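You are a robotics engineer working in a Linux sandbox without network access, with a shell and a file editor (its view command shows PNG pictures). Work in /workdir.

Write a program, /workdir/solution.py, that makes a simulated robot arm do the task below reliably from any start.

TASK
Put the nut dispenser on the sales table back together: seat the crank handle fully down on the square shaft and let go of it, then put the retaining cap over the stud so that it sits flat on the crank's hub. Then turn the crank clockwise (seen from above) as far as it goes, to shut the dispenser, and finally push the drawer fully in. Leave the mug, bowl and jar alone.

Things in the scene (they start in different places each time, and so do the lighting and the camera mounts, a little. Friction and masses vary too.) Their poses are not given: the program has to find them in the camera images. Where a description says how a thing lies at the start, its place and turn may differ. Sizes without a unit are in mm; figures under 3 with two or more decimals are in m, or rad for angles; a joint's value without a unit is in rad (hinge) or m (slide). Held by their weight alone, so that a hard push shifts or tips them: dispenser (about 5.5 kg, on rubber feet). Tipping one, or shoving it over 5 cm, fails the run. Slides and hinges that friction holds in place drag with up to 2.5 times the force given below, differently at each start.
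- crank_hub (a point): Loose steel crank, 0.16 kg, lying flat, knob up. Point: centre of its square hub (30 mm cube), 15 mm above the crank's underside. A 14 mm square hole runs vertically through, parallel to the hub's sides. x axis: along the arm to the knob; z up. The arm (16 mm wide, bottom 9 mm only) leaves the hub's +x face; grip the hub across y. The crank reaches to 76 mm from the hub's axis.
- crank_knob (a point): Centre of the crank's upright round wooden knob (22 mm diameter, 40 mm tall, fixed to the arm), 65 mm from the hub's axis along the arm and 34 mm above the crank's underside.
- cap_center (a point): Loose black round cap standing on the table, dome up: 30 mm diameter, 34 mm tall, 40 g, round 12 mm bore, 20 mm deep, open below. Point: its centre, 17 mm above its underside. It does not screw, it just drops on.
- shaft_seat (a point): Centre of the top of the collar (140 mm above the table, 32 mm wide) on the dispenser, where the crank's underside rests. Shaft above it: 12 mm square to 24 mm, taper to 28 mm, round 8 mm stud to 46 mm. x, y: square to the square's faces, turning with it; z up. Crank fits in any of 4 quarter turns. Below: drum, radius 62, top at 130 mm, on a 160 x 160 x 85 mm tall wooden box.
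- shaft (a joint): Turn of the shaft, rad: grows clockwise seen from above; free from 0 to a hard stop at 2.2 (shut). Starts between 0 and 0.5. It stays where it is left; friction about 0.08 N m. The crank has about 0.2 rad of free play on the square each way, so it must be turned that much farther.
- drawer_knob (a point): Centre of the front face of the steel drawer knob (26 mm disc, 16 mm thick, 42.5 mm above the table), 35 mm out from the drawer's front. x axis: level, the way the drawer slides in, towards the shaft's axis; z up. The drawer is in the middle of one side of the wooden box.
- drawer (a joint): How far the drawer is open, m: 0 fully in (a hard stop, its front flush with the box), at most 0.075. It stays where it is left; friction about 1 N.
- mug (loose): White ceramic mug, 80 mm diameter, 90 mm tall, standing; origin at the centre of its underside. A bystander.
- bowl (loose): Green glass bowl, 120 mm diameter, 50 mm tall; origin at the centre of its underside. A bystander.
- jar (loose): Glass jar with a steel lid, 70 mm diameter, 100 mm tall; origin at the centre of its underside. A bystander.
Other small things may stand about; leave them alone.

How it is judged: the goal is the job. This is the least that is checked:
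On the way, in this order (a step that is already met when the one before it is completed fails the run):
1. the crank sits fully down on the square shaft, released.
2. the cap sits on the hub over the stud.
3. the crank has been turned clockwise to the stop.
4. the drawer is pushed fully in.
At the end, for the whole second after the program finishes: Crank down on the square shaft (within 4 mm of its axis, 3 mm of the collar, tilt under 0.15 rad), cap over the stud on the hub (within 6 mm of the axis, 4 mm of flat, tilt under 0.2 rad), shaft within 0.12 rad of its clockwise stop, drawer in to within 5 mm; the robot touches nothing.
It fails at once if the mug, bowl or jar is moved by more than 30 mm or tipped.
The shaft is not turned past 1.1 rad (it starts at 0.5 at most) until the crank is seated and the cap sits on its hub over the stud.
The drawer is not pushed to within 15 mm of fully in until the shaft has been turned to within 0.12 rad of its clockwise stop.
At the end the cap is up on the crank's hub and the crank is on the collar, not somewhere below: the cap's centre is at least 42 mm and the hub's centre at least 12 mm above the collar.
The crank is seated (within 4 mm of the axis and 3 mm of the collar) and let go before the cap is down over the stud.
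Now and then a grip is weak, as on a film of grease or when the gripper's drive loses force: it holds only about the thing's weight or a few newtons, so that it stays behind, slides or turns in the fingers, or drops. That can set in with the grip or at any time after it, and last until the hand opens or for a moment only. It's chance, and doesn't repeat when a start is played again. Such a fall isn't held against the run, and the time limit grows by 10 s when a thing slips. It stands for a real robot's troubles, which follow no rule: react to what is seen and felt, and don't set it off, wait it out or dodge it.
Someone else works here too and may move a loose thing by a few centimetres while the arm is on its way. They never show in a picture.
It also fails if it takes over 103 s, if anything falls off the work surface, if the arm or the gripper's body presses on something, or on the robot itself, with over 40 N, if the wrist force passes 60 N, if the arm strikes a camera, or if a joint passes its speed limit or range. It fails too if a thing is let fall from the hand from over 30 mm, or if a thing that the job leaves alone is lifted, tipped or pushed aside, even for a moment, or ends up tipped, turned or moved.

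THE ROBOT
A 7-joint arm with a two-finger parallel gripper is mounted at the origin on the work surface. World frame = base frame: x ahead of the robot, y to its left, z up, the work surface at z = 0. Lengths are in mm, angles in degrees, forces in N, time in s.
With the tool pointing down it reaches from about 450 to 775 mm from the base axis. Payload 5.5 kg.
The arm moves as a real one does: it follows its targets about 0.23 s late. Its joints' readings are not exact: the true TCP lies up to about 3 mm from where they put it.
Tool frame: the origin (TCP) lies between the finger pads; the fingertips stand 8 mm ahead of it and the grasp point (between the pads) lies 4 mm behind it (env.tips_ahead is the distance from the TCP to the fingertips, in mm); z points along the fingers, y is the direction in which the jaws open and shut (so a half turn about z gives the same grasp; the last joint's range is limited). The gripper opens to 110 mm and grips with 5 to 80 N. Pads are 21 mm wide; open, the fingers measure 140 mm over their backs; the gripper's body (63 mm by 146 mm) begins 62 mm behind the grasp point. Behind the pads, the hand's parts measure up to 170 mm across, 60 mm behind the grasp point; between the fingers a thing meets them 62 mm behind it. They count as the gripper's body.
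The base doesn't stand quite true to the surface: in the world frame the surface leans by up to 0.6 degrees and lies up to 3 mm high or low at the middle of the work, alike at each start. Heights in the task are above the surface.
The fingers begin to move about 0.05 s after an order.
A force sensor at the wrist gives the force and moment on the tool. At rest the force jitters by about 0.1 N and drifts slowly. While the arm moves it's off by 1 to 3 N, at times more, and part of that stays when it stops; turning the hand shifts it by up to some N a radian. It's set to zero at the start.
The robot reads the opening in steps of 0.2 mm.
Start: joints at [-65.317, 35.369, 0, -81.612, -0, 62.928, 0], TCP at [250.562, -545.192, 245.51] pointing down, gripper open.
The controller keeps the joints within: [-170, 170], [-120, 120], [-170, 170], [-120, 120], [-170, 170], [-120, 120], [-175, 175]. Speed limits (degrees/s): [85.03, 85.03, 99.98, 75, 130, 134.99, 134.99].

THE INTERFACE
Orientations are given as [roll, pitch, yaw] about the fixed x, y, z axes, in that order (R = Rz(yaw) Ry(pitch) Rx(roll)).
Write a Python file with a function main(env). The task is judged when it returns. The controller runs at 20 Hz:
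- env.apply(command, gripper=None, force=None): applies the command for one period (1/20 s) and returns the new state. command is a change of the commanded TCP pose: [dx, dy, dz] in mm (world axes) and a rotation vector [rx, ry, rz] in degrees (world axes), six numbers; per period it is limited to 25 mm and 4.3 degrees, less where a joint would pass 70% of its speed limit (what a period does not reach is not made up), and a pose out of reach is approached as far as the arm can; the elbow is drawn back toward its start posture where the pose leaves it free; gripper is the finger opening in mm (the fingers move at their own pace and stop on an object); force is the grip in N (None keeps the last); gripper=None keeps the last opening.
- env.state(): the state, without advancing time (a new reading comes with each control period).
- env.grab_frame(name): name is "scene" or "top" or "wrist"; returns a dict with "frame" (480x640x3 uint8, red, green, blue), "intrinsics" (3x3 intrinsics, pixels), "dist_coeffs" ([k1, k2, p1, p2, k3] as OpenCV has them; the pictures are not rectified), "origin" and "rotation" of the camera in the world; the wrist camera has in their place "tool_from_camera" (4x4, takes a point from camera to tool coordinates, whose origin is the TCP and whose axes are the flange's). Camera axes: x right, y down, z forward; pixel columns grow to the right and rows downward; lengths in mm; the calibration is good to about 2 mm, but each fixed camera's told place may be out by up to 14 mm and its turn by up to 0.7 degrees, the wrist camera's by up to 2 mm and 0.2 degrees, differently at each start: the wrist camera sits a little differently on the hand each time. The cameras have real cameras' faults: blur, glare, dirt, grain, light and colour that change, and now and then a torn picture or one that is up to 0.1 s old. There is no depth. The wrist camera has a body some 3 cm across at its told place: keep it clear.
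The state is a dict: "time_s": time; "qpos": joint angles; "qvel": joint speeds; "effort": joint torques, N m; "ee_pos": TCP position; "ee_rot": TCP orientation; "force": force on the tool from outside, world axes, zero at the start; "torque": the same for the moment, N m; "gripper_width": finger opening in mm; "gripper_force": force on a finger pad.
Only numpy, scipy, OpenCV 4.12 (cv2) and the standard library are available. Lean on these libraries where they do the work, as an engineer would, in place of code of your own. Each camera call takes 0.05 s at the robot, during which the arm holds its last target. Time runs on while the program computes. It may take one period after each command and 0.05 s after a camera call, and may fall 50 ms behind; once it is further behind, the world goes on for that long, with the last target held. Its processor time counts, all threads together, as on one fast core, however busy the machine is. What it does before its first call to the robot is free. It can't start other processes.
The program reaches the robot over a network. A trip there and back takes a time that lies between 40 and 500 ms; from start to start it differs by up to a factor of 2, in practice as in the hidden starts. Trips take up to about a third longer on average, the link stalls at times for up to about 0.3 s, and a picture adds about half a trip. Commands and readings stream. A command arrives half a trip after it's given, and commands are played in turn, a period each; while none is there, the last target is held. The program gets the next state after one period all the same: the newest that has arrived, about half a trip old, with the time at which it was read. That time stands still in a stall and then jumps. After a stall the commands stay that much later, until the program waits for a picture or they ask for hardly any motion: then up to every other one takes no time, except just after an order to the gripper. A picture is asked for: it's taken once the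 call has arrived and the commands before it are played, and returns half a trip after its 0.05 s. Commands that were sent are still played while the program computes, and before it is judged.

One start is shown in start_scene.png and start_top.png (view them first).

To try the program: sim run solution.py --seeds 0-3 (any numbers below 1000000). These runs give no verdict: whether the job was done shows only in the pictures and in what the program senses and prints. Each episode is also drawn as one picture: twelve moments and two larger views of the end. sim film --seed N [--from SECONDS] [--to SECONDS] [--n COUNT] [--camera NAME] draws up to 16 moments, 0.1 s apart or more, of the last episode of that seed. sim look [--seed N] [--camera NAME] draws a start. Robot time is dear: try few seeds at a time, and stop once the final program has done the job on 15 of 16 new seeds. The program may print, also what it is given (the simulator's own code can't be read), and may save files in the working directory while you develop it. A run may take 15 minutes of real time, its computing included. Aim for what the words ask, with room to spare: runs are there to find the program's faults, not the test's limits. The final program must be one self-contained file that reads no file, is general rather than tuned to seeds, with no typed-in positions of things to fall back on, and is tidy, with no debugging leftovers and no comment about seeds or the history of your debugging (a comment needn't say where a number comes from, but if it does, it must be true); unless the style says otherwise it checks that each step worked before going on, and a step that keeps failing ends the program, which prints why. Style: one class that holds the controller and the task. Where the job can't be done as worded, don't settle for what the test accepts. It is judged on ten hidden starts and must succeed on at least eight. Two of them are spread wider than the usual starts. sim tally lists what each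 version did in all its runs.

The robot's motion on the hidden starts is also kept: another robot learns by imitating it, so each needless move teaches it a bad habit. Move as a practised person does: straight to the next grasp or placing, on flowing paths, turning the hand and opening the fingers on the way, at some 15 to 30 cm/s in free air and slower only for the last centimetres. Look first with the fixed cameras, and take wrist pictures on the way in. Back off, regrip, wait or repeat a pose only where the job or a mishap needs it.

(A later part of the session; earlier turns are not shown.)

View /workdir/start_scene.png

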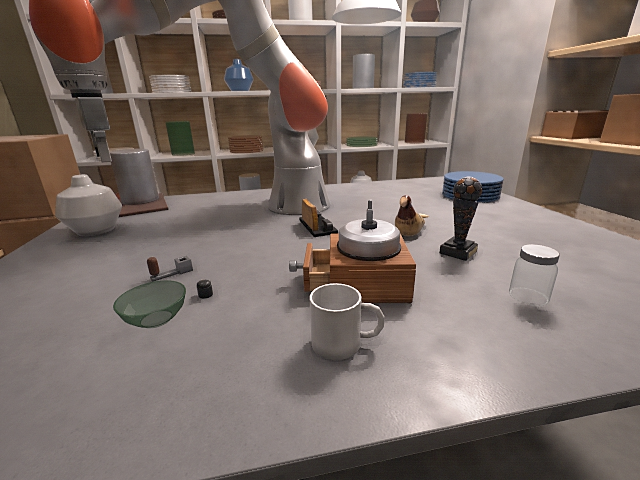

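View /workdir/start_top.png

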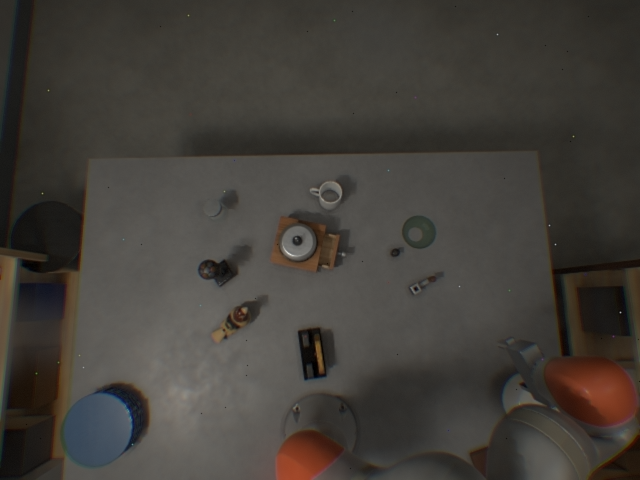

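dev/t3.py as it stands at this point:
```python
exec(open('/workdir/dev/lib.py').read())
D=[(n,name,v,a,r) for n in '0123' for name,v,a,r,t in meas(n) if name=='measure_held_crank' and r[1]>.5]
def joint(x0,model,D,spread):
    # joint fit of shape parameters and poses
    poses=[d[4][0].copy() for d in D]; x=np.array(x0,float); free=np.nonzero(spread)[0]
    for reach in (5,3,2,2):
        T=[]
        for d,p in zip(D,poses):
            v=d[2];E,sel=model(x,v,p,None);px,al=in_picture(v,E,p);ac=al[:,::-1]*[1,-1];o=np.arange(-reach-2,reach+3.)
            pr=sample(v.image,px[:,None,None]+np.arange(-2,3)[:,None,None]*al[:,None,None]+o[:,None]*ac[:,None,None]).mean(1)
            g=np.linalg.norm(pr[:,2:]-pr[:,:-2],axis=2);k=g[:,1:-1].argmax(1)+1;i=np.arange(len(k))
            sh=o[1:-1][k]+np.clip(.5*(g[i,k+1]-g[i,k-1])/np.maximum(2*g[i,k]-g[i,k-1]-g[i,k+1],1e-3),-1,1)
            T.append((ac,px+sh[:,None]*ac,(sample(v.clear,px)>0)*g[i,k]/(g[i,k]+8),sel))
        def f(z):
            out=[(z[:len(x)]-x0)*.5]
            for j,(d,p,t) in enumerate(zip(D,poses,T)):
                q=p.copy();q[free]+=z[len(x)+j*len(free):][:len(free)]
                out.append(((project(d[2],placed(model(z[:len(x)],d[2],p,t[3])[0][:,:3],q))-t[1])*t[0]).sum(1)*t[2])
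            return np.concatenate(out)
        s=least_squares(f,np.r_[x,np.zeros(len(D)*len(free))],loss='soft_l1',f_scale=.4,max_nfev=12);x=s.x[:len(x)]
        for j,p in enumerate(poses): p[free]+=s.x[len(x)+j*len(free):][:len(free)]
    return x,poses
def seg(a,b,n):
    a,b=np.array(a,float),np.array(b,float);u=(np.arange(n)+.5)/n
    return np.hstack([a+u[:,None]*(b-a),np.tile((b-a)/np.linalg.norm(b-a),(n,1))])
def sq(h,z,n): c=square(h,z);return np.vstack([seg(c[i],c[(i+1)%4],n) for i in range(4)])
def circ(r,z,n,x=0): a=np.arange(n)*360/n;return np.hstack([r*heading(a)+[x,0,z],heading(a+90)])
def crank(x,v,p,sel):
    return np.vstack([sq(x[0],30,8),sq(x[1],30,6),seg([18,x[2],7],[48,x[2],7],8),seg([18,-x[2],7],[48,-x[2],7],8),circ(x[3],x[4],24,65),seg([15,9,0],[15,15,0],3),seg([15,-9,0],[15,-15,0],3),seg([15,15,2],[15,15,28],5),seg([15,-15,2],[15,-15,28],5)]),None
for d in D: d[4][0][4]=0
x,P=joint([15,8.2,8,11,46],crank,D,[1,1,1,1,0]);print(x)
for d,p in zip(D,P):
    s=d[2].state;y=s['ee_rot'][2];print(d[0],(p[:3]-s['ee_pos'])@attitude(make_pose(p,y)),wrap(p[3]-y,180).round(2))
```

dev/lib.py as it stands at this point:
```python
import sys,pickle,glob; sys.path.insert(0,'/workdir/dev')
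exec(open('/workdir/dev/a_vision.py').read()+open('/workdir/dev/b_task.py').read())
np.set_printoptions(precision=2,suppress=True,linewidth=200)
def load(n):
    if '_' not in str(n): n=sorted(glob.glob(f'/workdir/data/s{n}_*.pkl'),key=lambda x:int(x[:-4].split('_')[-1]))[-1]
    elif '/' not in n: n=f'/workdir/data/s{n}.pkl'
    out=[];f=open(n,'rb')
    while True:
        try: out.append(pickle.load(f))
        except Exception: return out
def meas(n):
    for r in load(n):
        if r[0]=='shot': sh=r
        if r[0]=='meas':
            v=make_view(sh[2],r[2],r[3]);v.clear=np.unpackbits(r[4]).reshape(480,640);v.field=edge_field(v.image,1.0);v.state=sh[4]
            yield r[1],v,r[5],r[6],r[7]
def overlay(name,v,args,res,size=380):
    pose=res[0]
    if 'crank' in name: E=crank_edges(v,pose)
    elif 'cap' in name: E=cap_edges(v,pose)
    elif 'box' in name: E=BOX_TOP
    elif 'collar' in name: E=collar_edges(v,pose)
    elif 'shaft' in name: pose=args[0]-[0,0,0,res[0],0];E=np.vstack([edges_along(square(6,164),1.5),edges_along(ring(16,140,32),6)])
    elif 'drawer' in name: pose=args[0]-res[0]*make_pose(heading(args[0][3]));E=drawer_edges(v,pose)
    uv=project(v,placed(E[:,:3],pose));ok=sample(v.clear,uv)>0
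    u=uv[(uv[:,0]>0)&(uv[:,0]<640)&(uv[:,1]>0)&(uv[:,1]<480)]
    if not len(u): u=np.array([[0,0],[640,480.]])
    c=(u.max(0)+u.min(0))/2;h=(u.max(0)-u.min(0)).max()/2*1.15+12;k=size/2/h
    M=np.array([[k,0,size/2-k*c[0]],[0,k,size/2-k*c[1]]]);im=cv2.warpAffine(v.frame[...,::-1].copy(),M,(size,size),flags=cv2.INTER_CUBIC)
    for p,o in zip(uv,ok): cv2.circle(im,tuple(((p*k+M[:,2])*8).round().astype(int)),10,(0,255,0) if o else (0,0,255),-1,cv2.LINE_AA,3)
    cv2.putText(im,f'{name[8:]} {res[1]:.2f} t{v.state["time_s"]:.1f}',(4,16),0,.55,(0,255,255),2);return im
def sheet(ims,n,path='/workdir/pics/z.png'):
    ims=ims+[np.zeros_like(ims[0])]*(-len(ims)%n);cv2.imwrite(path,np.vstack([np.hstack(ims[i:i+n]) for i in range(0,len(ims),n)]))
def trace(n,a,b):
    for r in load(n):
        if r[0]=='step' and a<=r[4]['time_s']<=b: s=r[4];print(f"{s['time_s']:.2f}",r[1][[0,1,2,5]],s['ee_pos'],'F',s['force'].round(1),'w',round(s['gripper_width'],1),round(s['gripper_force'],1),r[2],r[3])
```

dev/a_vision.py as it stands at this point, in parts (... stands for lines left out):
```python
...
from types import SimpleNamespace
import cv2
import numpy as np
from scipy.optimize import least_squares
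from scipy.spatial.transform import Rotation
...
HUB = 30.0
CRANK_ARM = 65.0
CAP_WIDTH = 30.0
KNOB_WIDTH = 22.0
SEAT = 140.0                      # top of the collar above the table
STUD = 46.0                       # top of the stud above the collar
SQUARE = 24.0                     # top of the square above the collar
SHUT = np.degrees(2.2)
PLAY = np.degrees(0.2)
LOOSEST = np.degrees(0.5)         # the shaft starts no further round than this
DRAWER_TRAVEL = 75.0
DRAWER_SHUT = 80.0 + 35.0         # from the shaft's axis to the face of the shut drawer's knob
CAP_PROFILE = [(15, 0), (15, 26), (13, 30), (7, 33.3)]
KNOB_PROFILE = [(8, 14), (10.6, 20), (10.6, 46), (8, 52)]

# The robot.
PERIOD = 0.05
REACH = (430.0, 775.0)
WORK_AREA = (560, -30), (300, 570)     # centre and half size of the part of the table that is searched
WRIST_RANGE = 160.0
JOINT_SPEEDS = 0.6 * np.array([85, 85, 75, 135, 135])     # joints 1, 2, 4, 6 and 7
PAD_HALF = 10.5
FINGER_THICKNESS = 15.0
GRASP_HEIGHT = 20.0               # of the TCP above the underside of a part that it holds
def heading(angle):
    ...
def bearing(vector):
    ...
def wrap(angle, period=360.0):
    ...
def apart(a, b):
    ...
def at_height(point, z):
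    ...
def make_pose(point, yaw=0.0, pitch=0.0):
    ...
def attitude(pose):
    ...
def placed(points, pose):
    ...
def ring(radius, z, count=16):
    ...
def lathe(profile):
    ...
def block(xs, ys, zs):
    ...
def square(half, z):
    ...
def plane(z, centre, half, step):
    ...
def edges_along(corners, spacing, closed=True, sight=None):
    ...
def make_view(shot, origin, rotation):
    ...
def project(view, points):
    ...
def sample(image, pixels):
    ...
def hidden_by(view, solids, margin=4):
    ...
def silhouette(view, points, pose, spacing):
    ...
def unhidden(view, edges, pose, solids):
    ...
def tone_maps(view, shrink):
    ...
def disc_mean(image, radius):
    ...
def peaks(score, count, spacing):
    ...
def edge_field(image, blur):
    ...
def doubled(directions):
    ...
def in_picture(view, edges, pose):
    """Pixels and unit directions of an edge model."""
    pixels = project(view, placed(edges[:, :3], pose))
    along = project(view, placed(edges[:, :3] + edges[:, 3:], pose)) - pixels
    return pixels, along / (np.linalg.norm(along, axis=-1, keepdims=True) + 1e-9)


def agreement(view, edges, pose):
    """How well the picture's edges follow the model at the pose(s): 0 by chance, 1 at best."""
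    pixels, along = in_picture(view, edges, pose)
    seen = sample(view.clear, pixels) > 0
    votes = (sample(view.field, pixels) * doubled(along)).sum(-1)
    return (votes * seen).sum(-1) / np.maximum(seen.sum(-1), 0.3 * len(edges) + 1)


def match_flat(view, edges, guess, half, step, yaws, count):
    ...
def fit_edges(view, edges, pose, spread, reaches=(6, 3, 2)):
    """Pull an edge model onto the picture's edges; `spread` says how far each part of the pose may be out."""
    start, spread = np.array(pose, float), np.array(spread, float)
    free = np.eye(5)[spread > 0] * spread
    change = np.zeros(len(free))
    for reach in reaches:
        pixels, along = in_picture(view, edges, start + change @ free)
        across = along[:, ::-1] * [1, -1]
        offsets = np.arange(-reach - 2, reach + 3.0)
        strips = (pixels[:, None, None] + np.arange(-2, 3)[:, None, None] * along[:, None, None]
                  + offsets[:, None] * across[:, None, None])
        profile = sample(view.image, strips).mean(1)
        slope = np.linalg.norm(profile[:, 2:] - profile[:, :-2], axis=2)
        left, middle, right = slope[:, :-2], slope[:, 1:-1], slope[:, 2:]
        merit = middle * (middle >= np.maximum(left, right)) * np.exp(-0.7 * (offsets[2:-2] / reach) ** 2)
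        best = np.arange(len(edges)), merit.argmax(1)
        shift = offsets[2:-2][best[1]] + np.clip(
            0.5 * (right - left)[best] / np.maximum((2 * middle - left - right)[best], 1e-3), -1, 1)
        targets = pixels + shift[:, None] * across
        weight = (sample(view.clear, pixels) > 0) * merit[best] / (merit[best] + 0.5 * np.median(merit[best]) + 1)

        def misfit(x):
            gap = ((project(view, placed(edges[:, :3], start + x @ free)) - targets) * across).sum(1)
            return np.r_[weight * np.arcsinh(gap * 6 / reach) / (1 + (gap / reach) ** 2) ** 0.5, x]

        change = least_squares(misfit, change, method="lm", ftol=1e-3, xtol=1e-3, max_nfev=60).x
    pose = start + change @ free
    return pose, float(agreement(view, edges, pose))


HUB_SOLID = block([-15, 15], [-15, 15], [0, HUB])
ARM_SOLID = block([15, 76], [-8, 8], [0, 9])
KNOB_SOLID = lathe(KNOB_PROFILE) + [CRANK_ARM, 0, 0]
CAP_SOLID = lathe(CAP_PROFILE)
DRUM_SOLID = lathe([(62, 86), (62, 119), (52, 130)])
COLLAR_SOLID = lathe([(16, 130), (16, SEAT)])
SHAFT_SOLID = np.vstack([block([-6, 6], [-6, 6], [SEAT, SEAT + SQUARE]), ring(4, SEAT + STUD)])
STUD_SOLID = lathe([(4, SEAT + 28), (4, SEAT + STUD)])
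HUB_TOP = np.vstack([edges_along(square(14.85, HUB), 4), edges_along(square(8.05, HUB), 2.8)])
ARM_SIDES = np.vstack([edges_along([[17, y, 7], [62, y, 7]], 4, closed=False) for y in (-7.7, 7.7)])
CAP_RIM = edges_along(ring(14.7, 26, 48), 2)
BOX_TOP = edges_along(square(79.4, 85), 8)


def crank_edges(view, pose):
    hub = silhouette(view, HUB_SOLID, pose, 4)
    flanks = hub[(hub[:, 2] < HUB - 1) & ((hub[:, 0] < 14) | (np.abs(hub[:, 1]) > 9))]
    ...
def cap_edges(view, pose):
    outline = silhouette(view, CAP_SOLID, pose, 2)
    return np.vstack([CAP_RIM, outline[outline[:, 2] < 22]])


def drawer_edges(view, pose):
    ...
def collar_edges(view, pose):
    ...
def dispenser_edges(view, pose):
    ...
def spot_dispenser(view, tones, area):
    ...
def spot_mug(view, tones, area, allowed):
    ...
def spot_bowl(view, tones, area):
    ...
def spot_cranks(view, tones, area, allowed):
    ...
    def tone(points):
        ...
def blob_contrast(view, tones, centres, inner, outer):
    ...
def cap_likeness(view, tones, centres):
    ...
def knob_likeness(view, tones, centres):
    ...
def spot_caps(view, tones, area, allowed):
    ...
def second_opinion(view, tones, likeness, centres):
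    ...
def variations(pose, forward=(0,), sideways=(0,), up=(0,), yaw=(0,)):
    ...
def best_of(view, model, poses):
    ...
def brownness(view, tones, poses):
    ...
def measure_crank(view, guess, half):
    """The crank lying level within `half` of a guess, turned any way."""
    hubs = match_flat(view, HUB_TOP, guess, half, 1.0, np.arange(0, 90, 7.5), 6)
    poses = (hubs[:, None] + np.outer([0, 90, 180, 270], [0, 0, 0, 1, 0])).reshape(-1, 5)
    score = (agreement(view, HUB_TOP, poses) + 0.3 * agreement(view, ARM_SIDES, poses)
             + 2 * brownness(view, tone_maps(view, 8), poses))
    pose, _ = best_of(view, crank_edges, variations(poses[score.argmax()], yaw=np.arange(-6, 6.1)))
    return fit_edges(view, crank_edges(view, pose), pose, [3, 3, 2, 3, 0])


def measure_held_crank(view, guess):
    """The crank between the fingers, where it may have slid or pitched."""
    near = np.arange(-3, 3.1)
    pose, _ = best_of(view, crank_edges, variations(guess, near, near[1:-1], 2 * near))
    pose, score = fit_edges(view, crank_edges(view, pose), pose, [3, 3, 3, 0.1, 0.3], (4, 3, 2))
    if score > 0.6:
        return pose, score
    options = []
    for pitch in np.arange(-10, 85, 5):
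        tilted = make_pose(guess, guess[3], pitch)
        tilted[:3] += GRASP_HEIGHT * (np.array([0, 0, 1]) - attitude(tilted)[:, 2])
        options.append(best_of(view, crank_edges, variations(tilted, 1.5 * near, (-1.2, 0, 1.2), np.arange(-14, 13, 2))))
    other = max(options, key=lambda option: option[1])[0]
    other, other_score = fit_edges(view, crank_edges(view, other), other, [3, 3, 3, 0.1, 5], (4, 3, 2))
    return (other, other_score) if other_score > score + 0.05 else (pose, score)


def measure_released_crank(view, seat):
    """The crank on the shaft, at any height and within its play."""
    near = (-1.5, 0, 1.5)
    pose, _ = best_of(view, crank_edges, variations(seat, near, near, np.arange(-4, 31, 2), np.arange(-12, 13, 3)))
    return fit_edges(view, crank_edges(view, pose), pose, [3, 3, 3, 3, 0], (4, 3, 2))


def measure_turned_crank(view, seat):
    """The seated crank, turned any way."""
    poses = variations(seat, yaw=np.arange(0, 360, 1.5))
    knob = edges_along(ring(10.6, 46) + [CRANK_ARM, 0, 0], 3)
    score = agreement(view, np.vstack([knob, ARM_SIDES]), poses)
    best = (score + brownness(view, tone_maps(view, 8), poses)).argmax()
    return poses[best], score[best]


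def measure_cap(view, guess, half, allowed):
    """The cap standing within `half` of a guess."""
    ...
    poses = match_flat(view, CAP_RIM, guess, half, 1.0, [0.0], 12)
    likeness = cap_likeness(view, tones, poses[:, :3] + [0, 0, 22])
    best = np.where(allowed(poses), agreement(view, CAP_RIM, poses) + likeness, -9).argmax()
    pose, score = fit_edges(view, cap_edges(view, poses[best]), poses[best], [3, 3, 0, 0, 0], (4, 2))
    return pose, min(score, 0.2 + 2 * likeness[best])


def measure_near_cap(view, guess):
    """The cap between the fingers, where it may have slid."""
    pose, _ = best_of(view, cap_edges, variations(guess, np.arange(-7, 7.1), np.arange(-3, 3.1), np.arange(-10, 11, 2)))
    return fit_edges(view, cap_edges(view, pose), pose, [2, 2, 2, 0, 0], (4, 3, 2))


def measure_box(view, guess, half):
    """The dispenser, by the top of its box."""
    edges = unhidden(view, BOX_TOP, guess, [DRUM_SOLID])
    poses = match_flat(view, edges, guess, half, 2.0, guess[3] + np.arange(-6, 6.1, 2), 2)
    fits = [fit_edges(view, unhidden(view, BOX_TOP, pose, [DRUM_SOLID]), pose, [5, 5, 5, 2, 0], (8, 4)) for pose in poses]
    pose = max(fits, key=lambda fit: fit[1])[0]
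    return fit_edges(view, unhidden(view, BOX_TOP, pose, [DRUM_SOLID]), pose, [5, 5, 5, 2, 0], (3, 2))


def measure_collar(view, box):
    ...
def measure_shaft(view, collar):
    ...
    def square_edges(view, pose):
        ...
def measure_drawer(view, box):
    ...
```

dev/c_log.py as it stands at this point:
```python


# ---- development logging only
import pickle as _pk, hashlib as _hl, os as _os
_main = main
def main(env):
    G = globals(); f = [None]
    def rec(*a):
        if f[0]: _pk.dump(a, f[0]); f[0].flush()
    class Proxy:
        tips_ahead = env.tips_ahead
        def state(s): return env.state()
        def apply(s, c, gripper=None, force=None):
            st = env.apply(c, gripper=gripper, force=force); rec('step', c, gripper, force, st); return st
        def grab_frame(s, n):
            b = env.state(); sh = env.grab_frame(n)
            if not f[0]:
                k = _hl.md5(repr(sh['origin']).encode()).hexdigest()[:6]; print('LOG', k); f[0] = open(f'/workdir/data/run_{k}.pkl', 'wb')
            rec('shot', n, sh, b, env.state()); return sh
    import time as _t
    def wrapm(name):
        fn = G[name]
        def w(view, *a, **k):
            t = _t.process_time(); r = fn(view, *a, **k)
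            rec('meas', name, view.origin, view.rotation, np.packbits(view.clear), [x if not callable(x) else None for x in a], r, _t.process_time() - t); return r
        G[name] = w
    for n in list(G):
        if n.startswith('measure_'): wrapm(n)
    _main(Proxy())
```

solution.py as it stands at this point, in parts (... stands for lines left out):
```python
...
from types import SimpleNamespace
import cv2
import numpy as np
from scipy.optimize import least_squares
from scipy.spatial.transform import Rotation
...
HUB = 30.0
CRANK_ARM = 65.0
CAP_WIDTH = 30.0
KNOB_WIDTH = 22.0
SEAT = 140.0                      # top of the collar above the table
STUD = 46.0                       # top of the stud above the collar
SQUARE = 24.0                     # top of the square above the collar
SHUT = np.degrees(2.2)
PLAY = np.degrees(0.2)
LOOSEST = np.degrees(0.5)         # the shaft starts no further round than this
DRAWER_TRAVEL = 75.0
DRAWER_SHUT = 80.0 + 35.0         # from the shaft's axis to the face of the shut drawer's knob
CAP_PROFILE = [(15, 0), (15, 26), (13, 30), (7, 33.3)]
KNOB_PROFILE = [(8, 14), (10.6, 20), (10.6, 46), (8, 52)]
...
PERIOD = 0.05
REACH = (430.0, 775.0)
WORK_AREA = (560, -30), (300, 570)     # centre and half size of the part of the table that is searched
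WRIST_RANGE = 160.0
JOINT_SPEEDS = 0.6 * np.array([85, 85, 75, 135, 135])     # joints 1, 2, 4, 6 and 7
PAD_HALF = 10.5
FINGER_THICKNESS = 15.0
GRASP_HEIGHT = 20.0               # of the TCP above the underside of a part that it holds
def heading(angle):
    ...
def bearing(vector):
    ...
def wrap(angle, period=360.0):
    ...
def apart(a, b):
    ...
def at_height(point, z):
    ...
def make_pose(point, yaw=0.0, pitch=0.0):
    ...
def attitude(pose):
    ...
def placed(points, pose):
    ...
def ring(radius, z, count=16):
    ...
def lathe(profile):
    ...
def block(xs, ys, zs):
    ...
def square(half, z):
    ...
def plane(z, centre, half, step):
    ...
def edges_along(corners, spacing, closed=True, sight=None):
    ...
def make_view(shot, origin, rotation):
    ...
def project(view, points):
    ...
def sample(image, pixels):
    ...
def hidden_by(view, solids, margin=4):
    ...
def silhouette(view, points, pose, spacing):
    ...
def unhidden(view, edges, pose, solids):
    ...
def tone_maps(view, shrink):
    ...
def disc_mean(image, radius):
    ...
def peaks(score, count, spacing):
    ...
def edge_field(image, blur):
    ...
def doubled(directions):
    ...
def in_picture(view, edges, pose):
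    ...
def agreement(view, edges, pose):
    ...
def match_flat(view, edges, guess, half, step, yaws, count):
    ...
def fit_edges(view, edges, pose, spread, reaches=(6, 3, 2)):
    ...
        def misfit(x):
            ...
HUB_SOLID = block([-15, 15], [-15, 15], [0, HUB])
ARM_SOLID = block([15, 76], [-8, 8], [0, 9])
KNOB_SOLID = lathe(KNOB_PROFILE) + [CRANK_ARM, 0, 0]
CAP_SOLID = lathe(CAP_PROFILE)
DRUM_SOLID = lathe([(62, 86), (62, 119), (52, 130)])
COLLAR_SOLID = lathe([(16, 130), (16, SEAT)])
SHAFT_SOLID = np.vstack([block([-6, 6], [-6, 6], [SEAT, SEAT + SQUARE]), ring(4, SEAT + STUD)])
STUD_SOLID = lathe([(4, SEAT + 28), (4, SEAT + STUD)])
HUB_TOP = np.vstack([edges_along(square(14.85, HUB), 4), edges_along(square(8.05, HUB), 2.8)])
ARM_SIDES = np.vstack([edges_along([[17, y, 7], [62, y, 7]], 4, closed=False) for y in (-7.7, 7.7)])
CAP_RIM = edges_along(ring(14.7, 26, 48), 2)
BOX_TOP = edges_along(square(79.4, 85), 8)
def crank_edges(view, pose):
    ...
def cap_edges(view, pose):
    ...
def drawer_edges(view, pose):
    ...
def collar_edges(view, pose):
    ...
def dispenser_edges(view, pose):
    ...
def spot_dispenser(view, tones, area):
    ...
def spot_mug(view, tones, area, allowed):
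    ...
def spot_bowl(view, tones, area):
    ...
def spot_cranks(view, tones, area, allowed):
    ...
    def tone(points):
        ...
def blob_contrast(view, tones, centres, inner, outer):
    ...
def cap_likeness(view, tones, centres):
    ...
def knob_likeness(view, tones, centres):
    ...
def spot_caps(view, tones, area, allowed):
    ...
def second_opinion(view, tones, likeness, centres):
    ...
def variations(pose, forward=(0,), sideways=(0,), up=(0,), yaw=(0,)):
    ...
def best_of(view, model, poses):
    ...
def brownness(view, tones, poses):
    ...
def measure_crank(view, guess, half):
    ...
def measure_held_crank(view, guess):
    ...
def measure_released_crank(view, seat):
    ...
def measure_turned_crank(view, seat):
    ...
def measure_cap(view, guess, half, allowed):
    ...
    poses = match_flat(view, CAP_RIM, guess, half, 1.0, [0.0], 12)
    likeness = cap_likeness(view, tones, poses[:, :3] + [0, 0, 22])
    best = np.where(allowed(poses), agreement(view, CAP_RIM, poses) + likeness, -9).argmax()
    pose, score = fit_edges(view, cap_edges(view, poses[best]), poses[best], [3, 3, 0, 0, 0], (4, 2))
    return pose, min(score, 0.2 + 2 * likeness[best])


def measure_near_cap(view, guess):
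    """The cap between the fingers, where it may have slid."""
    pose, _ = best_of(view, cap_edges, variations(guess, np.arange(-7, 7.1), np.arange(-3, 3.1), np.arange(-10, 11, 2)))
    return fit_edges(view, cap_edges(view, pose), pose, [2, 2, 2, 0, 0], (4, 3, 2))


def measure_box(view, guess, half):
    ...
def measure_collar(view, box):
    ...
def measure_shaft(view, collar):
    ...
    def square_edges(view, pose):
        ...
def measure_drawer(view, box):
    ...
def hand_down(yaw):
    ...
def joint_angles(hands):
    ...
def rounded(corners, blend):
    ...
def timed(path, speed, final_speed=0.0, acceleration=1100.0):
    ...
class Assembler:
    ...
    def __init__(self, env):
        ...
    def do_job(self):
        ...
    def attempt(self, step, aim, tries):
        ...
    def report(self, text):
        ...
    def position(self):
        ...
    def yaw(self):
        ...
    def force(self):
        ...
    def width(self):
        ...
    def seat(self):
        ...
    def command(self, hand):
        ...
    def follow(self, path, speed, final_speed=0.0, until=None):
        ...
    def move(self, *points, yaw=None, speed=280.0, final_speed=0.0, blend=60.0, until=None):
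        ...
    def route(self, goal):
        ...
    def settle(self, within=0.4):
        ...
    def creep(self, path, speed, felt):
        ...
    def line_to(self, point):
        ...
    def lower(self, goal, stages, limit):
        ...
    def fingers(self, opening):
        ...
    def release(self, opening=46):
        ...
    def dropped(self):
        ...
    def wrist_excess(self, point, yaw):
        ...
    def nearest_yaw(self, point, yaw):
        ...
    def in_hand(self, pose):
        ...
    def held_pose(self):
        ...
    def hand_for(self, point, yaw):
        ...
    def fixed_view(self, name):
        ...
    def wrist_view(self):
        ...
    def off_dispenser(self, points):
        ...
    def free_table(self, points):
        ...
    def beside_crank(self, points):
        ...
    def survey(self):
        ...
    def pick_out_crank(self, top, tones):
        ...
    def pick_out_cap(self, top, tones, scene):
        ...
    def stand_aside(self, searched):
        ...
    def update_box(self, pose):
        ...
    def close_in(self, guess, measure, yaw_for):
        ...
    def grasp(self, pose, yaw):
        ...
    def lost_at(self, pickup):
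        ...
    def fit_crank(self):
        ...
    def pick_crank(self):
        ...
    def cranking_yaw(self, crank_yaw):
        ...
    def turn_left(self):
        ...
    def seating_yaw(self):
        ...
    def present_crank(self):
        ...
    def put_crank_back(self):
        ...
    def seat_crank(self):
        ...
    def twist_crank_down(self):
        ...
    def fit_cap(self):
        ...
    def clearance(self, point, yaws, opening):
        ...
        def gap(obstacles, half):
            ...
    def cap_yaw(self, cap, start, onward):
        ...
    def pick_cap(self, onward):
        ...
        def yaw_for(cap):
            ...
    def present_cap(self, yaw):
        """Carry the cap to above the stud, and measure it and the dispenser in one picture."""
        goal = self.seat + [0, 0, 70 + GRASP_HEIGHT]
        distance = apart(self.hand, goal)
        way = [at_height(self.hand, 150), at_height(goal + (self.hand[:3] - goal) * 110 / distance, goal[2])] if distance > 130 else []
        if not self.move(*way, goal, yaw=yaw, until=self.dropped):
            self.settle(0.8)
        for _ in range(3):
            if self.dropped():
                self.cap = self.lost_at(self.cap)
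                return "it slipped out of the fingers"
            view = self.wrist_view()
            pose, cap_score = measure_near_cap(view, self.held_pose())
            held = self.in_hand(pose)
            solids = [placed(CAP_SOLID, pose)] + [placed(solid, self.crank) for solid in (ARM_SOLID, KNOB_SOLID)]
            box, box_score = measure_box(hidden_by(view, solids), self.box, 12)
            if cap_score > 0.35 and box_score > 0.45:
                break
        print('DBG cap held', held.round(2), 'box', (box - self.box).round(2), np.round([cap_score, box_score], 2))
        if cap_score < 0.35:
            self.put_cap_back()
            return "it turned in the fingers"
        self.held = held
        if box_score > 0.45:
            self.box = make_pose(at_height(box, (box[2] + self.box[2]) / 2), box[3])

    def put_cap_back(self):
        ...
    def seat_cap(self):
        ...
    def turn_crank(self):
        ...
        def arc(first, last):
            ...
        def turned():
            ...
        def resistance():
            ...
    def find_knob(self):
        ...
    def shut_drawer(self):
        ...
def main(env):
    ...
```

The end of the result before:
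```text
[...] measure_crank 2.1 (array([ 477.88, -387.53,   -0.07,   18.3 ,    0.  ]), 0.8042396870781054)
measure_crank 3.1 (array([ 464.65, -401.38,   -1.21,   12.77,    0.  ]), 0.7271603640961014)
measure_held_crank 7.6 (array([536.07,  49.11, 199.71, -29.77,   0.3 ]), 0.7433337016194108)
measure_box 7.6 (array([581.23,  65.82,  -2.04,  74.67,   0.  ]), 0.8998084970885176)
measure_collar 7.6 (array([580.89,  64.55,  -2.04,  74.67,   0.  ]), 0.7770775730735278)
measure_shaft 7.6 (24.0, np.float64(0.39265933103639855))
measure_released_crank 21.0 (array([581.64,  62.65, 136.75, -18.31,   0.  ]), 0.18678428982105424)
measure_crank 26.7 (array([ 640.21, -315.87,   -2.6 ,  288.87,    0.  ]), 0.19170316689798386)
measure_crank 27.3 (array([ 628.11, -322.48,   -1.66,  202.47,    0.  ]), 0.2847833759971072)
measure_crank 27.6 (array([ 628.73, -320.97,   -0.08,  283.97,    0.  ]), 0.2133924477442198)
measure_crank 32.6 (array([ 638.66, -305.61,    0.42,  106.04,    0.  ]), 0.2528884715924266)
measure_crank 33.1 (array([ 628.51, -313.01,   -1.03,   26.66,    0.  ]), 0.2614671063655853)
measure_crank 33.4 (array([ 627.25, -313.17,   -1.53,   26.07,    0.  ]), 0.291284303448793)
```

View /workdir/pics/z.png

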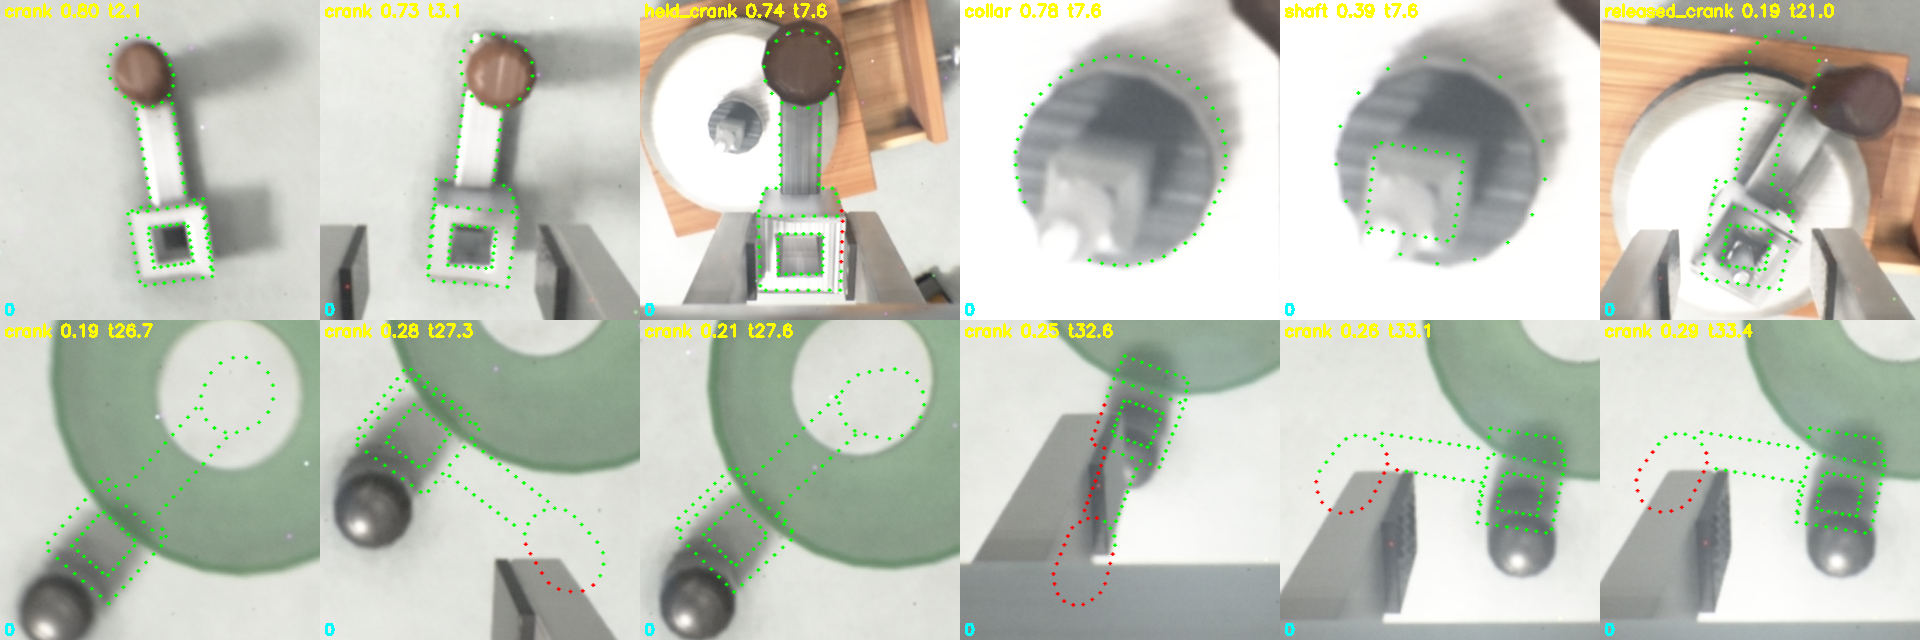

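```bash
cd /workdir; python3 - <<'E'
exec(open('/workdir/dev/lib.py').read())
ims=[]
for n in ['0_0','1','2','3']:
    for name,v,a,r,t in meas(n):
        if name in('measure_near_cap','measure_held_cap'):
            im=cv2.resize(v.frame[240:400,245:405,::-1],None,fx=3,fy=3,interpolation=cv2.INTER_CUBIC); ims.append(cv2.normalize(im,None,0,255,cv2.NORM_MINMAX))
sheet(ims,4)
E
cat > dev/t4.py <<'E'
exec(open('/workdir/dev/t3.py').read().split('def crank(')[0].replace("D=[(n,name","D0=0 and [(n,name"))
D=[(n,name,v,a,r) for n in ['1','2','3'] for name,v,a,r,t in meas(n) if name=='measure_near_cap']
for d in D:
    p=d[4][0];ray=p[:3]+[0,0,20]-d[2].origin;z=d[3][0][2];p[:3]+=ray*(z-p[2])/ray[2];p[3]=d[2].state['ee_rot'][2]
def arc(r,z,a,b,n): t=np.linspace(a,b,n);return np.hstack([r*heading(t)+[0,0,z],heading(t+90)])
def cap(x,v,p,sel): return np.vstack([arc(14.85,0,115,245,16),arc(x[0],x[1],110,250,16),arc(x[2],x[3],-70,70,16),arc(x[0],x[1],75,105,3),arc(x[0],x[1],-75,-105,3)]),None
x,P=joint([14.8,24,14,29],cap,D,[1,1,0,0,0]);print(x)
x,P=joint(x,cap,[(*d[:4],(p,0)) for d,p in zip(D,P)],[1,1,1,0,0]);print(x)
for d,p in zip(D,P): print(d[0],(p-d[3][0])[:3]@attitude(p))
E
OMP_NUM_THREADS=1 python3 dev/t4.py
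```

View /workdir/pics/z.png

```text
[14.76 24.99 13.85 28.93]
[15.02 26.73 14.22 30.43]
1 [ 2.42 -0.77 -4.76]
1 [ 1.39  0.13 -4.3 ]
2 [ 1.36  0.89 -2.41]
2 [ 2.53  0.24 -2.36]
3 [ 1.87  0.62 -6.11]
3 [ 2.13  0.37 -4.26]
```

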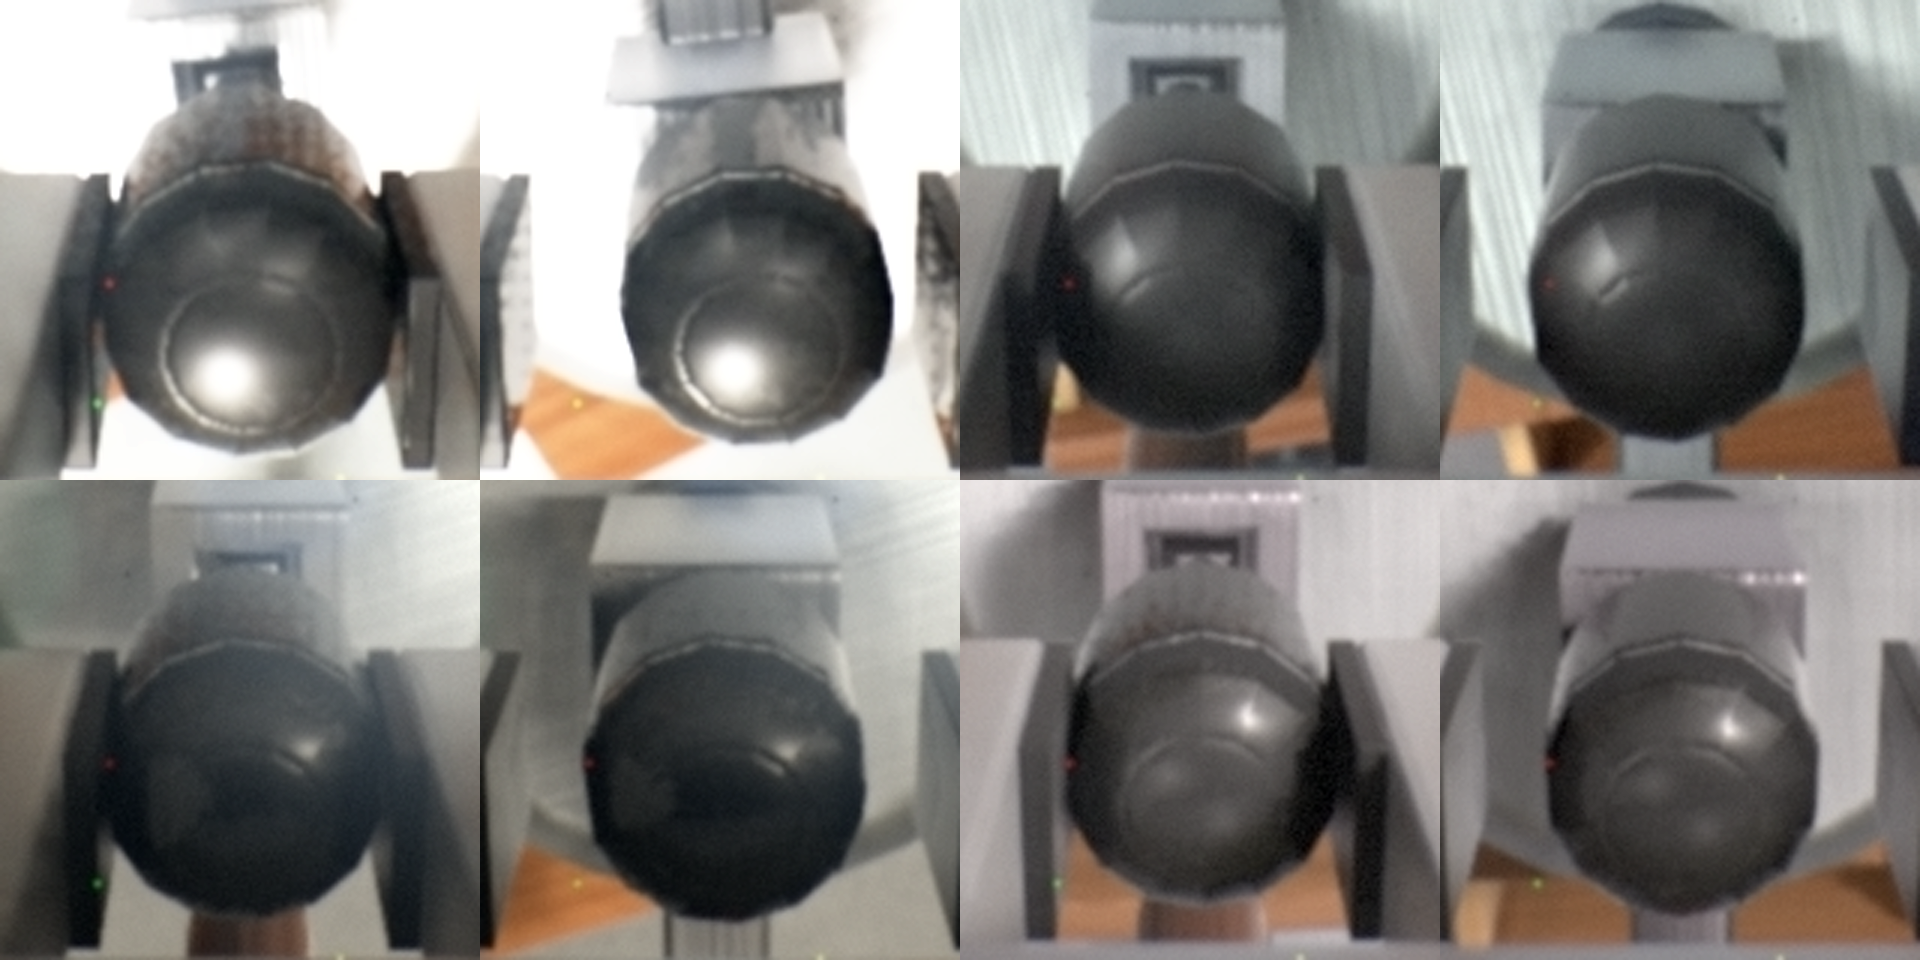

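```bash
cd /workdir; python3 - <<'E'
s=open('/workdir/dev/a_vision.py').read()
def rep(a,b):
    global s
    assert a in s,a
    s=s.replace(a,b)
rep("CAP_PROFILE = [(15, 0), (15, 26), (13, 30), (7, 33.3)]","CAP_PROFILE = [(14.8, 0), (14.8, 25), (13.85, 29), (9, 33)]")
rep("CAP_RIM = edges_along(ring(14.7, 26, 48), 2)","CAP_RIM = edges_along(ring(14.75, 25, 48), 2)")
rep("""    outline = silhouette(view, CAP_SOLID, pose, 2)
    return np.vstack([CAP_RIM, outline[outline[:, 2] < 22]])""","""    near_side = CAP_RIM[:, :2] @ ((view.origin - pose[:3]) @ attitude(pose))[:2] > 0
    return np.vstack([CAP_RIM[near_side], silhouette(view, CAP_SOLID, pose, 2)])""")
rep('''def agreement(view, edges, pose):
    """How well the picture's edges follow the model at the pose(s): 0 by chance, 1 at best."""''','''def agreement(view, edges, pose, weights=1.0):
    """How well the picture's edges follow the model at the pose(s): 0 by chance, 1 at best."""''')
rep("doubled(along)).sum(-1)\n","doubled(along)).sum(-1) * weights\n")
rep('''may be out."""
    start, spread''','''may be out.

    Gives the pose and its agreement, in which only edges within about a pixel count.
    """
    start, spread''')
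rep("""        def misfit(x):
            gap = ((project(view, placed(edges[:, :3], start + x @ free)) - targets) * across).sum(1)
""","""        def gaps(x):
            return ((project(view, placed(edges[:, :3], start + x @ free)) - targets) * across).sum(1)

        def misfit(x):
            gap = gaps(x)
""")
rep("return pose, float(agreement(view, edges, pose))","return pose, float(agreement(view, edges, pose, np.exp(-0.5 * gaps(change) ** 2)))")
a=s.index('def measure_held_crank');b=s.index('def measure_released_crank')
s=s[:a]+'''def measure_held(view, model, guess, spread):
    """A part between the fingers: where it was taken, unless it fits clearly better having slid."""
    near = np.arange(-3, 3.1, 0.5)
    pose, _ = best_of(view, model, variations(guess, near, near[1:-1]))
    fits = [fit_edges(view, model(view, pose), pose, spread, (4, 3, 2))]
    sight = pose[:3] + [0, 0, GRASP_HEIGHT] - view.origin
    for slide in (-12, -8, -4, 4):
        slid = pose + make_pose(sight * slide / sight[2])
        slid, _ = best_of(view, model, variations(slid, 2 * near, [0]))
        slid, score = fit_edges(view, model(view, slid), slid, spread, (3, 2))
        fits.append((slid, score - 0.05))
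    return max(fits, key=lambda fit: fit[1])


def measure_held_crank(view, guess):
    """The crank between the fingers, where it may also have pitched."""
    pose, score = measure_held(view, crank_edges, guess, [3, 3, 1, 0.1, 0.2])
    if score > 0.5:
        return pose, score
    options = []
    for pitch in np.r_[np.arange(-9, 20, 3), np.arange(20, 85, 5)]:
        tilted = make_pose(guess, guess[3], pitch)
        tilted[:3] += GRASP_HEIGHT * (np.array([0, 0, 1]) - attitude(tilted)[:, 2])
        options.append(best_of(view, crank_edges, variations(tilted, np.arange(-4, 4.1), (-1.2, 0, 1.2), np.arange(-14, 7, 2))))
    fits = [fit_edges(view, crank_edges(view, other), other, [3, 3, 3, 0.1, 5], (4, 3, 2))
            for other, _ in sorted(options, key=lambda option: -option[1])[:3]]
    other, other_score = max(fits, key=lambda fit: fit[1])
    return (other, other_score) if other_score > score + 0.08 else (pose, score)


def measure_held_cap(view, guess):
    return measure_held(view, cap_edges, guess, [3, 3, 0.4, 0, 0])


'''+s[b:]
a=s.index('def measure_released_crank');b=s.index('def measure_turned_crank')
s=s[:a]+'''def measure_released_crank(view, seat):
    """The crank just let go on the shaft: seated, or resting on the square's shoulder."""
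    near = np.arange(-1.5, 1.6)
    fits = []
    for height, yaws in ((0, np.arange(-12, 13, 2)), (0, np.arange(-46, 47, 2)), (SQUARE, np.arange(-20, 21, 2))):
        pose, _ = best_of(view, crank_edges, variations(seat, near, near, [height], yaws))
        fits.append(fit_edges(view, crank_edges(view, pose), pose, [3, 3, 2, 3, 0], (5, 3, 2)))
        if fits[-1][1] > 0.45:
            break
    return max(fits, key=lambda fit: fit[1])


'''+s[b:]
a=s.index('def measure_near_cap');b=s.index('def measure_box')
s=s[:a]+s[b:]
rep("    pose, _ = best_of(view, crank_edges, variations(poses[score.argmax()], yaw=np.arange(-6, 6.1)))","    pose, _ = best_of(view, crank_edges, variations(poses[score.argmax()], (-1, 0, 1), (-1, 0, 1), yaw=np.arange(-6, 6.1)))")
open('/workdir/dev/a_vision.py','w').write(s)
E
sed -i "s/if n.startswith('measure_'): wrapm(n)/if n.startswith('measure_') and n != 'measure_held': wrapm(n)/" dev/c_log.py
cat > dev/redo.py <<'E'
exec(open('/workdir/dev/lib.py').read())
import time
pat=sys.argv[1].split(',');ims=[]
for n in sys.argv[2:]:
    for name,v,a,r,t in meas(n):
        name=name.replace('near_cap','held_cap')
        if not any(name=='measure_'+p for p in pat) or v.origin[2]>800: continue
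        a=[x if x is not None else (lambda p:np.ones(len(p),bool)) for x in a]
        t=time.time();q=globals()[name](v,*a);t=time.time()-t
        if np.ndim(q[0]):
            R=attitude(make_pose([0,0,0],v.state['ee_rot'][2]))
            print(n,name[8:],round(v.state['time_s'],1),'old',(r[0]-make_pose(a[0]))[:3]@R,round(r[1],2),'new',(q[0]-make_pose(a[0]))[:3]@R,wrap(q[0][3]-r[0][3]).round(1),q[0][4].round(1),round(q[1],2),'t',round(t,2))
        else: print(n,name[8:],r,q,round(t,2))
        im=overlay(name,v,a,q,320);cv2.putText(im,n,(4,314),0,.5,(255,255,0),2);ims.append(im)
sheet(ims,6)
E
OMP_NUM_THREADS=1 python3 dev/redo.py crank,cap,box,collar 0 1 2 3;OMP_NUM_THREADS=1 python3 dev/redo.py held_crank,released_crank,held_cap 0 1 2 3
```

```text
0 crank 2.1 old [-12.03  -7.91  -0.07] 0.8 new [-12.03  -7.91  -0.07] 0.0 0.0 0.47 t 0.09
0 crank 3.1 old [16.91  9.   -1.21] 0.73 new [16.91  9.   -1.21] 0.0 0.0 0.54 t 0.09
0 box 7.6 old [ 7.52  4.35 -2.04] 0.9 new [ 7.52  4.35 -2.04] 0.0 0.0 0.71 t 0.05
0 collar 7.6 old [-0.34  1.28  0.  ] 0.78 new [-0.34  1.28  0.  ] 0.0 0.0 0.51 t 0.01
0 crank 26.7 old [-24.14   2.05  -1.38] 0.19 new [-24.58   2.02   1.37] -1.2 0.0 0.11 t 0.08
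0 crank 27.3 old [-17.01  13.25  -0.45] 0.28 new [-17.01  13.25  -0.45] 0.0 0.0 0.12 t 0.08
0 crank 27.6 old [-16.79  11.63   1.13] 0.21 new [-16.65  11.75   1.16] 0.2 0.0 0.09 t 0.08
0 crank 32.6 old [37.26 -7.83  1.63] 0.25 new [37.26 -7.83  1.63] 0.0 0.0 0.17 t 0.08
0 crank 33.1 old [37.42  5.53  0.19] 0.26 new [38.49  5.37  0.79] -1.5 0.0 0.15 t 0.09
0 crank 33.4 old [38.02  6.68 -0.32] 0.29 new [37.84  6.59 -0.03] 0.2 0.0 0.19 t 0.09
1 crank 2.2 old [  2.14 -33.18  -3.46] 0.67 new [  2.19 -33.19  -3.57] 0.1 0.0 0.45 t 0.08
1 crank 3.3 old [-15.13   6.98  -2.55] 0.74 new [-15.14   7.01  -2.65] 0.0 0.0 0.51 t 0.07
1 box 8.6 old [-13.93 -12.07  -1.35] 0.74 new [-13.93 -12.07  -1.35] 0.0 0.0 0.64 t 0.04
1 collar 8.6 old [-0.69  0.1   0.  ] 0.86 new [-0.69  0.1   0.  ] 0.0 0.0 0.48 t 0.02
1 cap 15.3 old [ 1.09 28.1   0.  ] 0.71 new [ 1.37 27.72  0.  ] 0.0 0.0 0.39 t 0.03
1 cap 16.5 old [ -0.93 -22.78   0.  ] 0.71 new [ -0.91 -22.87   0.  ] 0.0 0.0 0.51 t 0.03
1 box 20.9 old [ 2.74 -0.75 -1.48] 0.87 new [ 2.74 -0.75 -1.48] 0.0 0.0 0.81 t 0.03
2 crank 2.4 old [ -9.81 -15.3   -1.82] 0.62 new [ -9.81 -15.3   -1.82] 0.0 0.0 0.33 t 0.1
2 crank 3.5 old [ 2.03 22.55 -3.94] 0.75 new [ 2.03 22.56 -3.95] 0.0 0.0 0.59 t 0.08
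2 box 8.6 old [ 9.75  7.39 -2.82] 0.85 new [ 9.75  7.39 -2.82] 0.0 0.0 0.76 t 0.06
2 collar 8.6 old [0.51 0.72 0.  ] 0.75 new [0.51 0.72 0.  ] 0.0 0.0 0.61 t 0.01
2 cap 16.1 old [11.89 19.72  0.  ] 0.82 new [11.84 19.87  0.  ] 0.0 0.0 0.55 t 0.04
2 cap 17.3 old [-12.22 -17.79   0.  ] 0.82 new [-12.12 -17.74   0.  ] 0.0 0.0 0.59 t 0.03
2 box 22.1 old [ 3.09  2.77 -1.13] 0.78 new [ 3.09  2.77 -1.13] 0.0 0.0 0.63 t 0.04
3 crank 2.2 old [42.41 -3.75 -5.38] 0.7 new [42.41 -3.75 -5.38] 0.0 0.0 0.42 t 0.08
3 crank 3.4 old [-12.48  18.24  -1.76] 0.8 new [-12.48  18.24  -1.76] 0.0 0.0 0.56 t 0.08
3 box 8.9 old [11.58  1.44 -2.61] 0.83 new [11.58  1.44 -2.61] 0.0 0.0 0.76 t 0.05
3 collar 8.9 old [-0.3   1.18  0.  ] 0.84 new [-0.3   1.18  0.  ] 0.0 0.0 0.6 t 0.01
3 cap 16.4 old [-14.66  18.6    0.  ] 0.85 new [-14.46  18.62   0.  ] 0.0 0.0 0.54 t 0.03
3 cap 17.6 old [ 11.76 -19.32   0.  ] 0.78 new [ 11.87 -19.3    0.  ] 0.0 0.0 0.45 t 0.03
3 box 22.1 old [ 1.53  0.65 -0.15] 0.95 new [ 1.53  0.65 -0.15] 0.0 0.0 0.92 t 0.04
0 held_crank 7.6 old [ 3.38  1.22 -6.21] 0.74 new [ 0.97  1.48 -0.61] 0.0 -0.1 0.56 t 0.08
0 released_crank 21.0 old [-1.04  1.75 -1.21] 0.19 new [-1.26 -0.04  1.96] -21.4 0.0 0.31 t 0.08
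1 held_crank 8.6 old [ 0.32 -0.63 -0.79] 0.7 new [ 0.32 -0.62 -0.93] -0.0 0.2 0.51 t 0.07
1 released_crank 13.0 old [-0.37 -0.3  -0.45] 0.63 new [-0.38 -0.32 -0.43] -0.0 0.0 0.49 t 0.02
1 held_cap 20.9 old [ 1.03 -0.85  0.61] 0.54 new [ 1.04 -0.78 -0.32] 0.0 0.0 0.53 t 0.06
1 held_cap 23.7 old [ 0.14  0.07 -1.55] 0.68 new [ 0.05  0.04 -0.07] 0.0 0.0 0.69 t 0.07
2 held_crank 8.6 old [ 0.51  1.06 -0.27] 0.77 new [ 0.41  1.08 -0.02] 0.0 -0.1 0.66 t 0.07
2 released_crank 13.7 old [ 0.43 -0.2  -0.05] 0.73 new [ 0.43 -0.2  -0.04] 0.0 0.0 0.62 t 0.02
2 held_cap 22.1 old [-1.97  0.77  5.97] 0.42 new [0.55 0.85 0.86] 0.0 0.0 0.39 t 0.05
2 held_cap 24.8 old [-0.23  0.32  5.04] 0.69 new [1.96 0.15 0.57] 0.0 0.0 0.61 t 0.06
3 held_crank 8.9 old [-0.78  0.55 -0.69] 0.84 new [-0.82  0.55 -0.62] -0.0 -0.0 0.63 t 0.1
3 released_crank 13.9 old [-0.42 -0.21  0.63] 0.74 new [-0.37 -0.13  0.58] -0.5 0.0 0.53 t 0.03
3 held_cap 22.1 old [ 0.67  0.63 -1.1 ] 0.55 new [ 0.25  0.65 -0.84] 0.0 0.0 0.49 t 0.06
3 held_cap 25.3 old [0.25 0.28 0.64] 0.73 new [ 0.92  0.34 -0.28] 0.0 0.0 0.65 t 0.07
```

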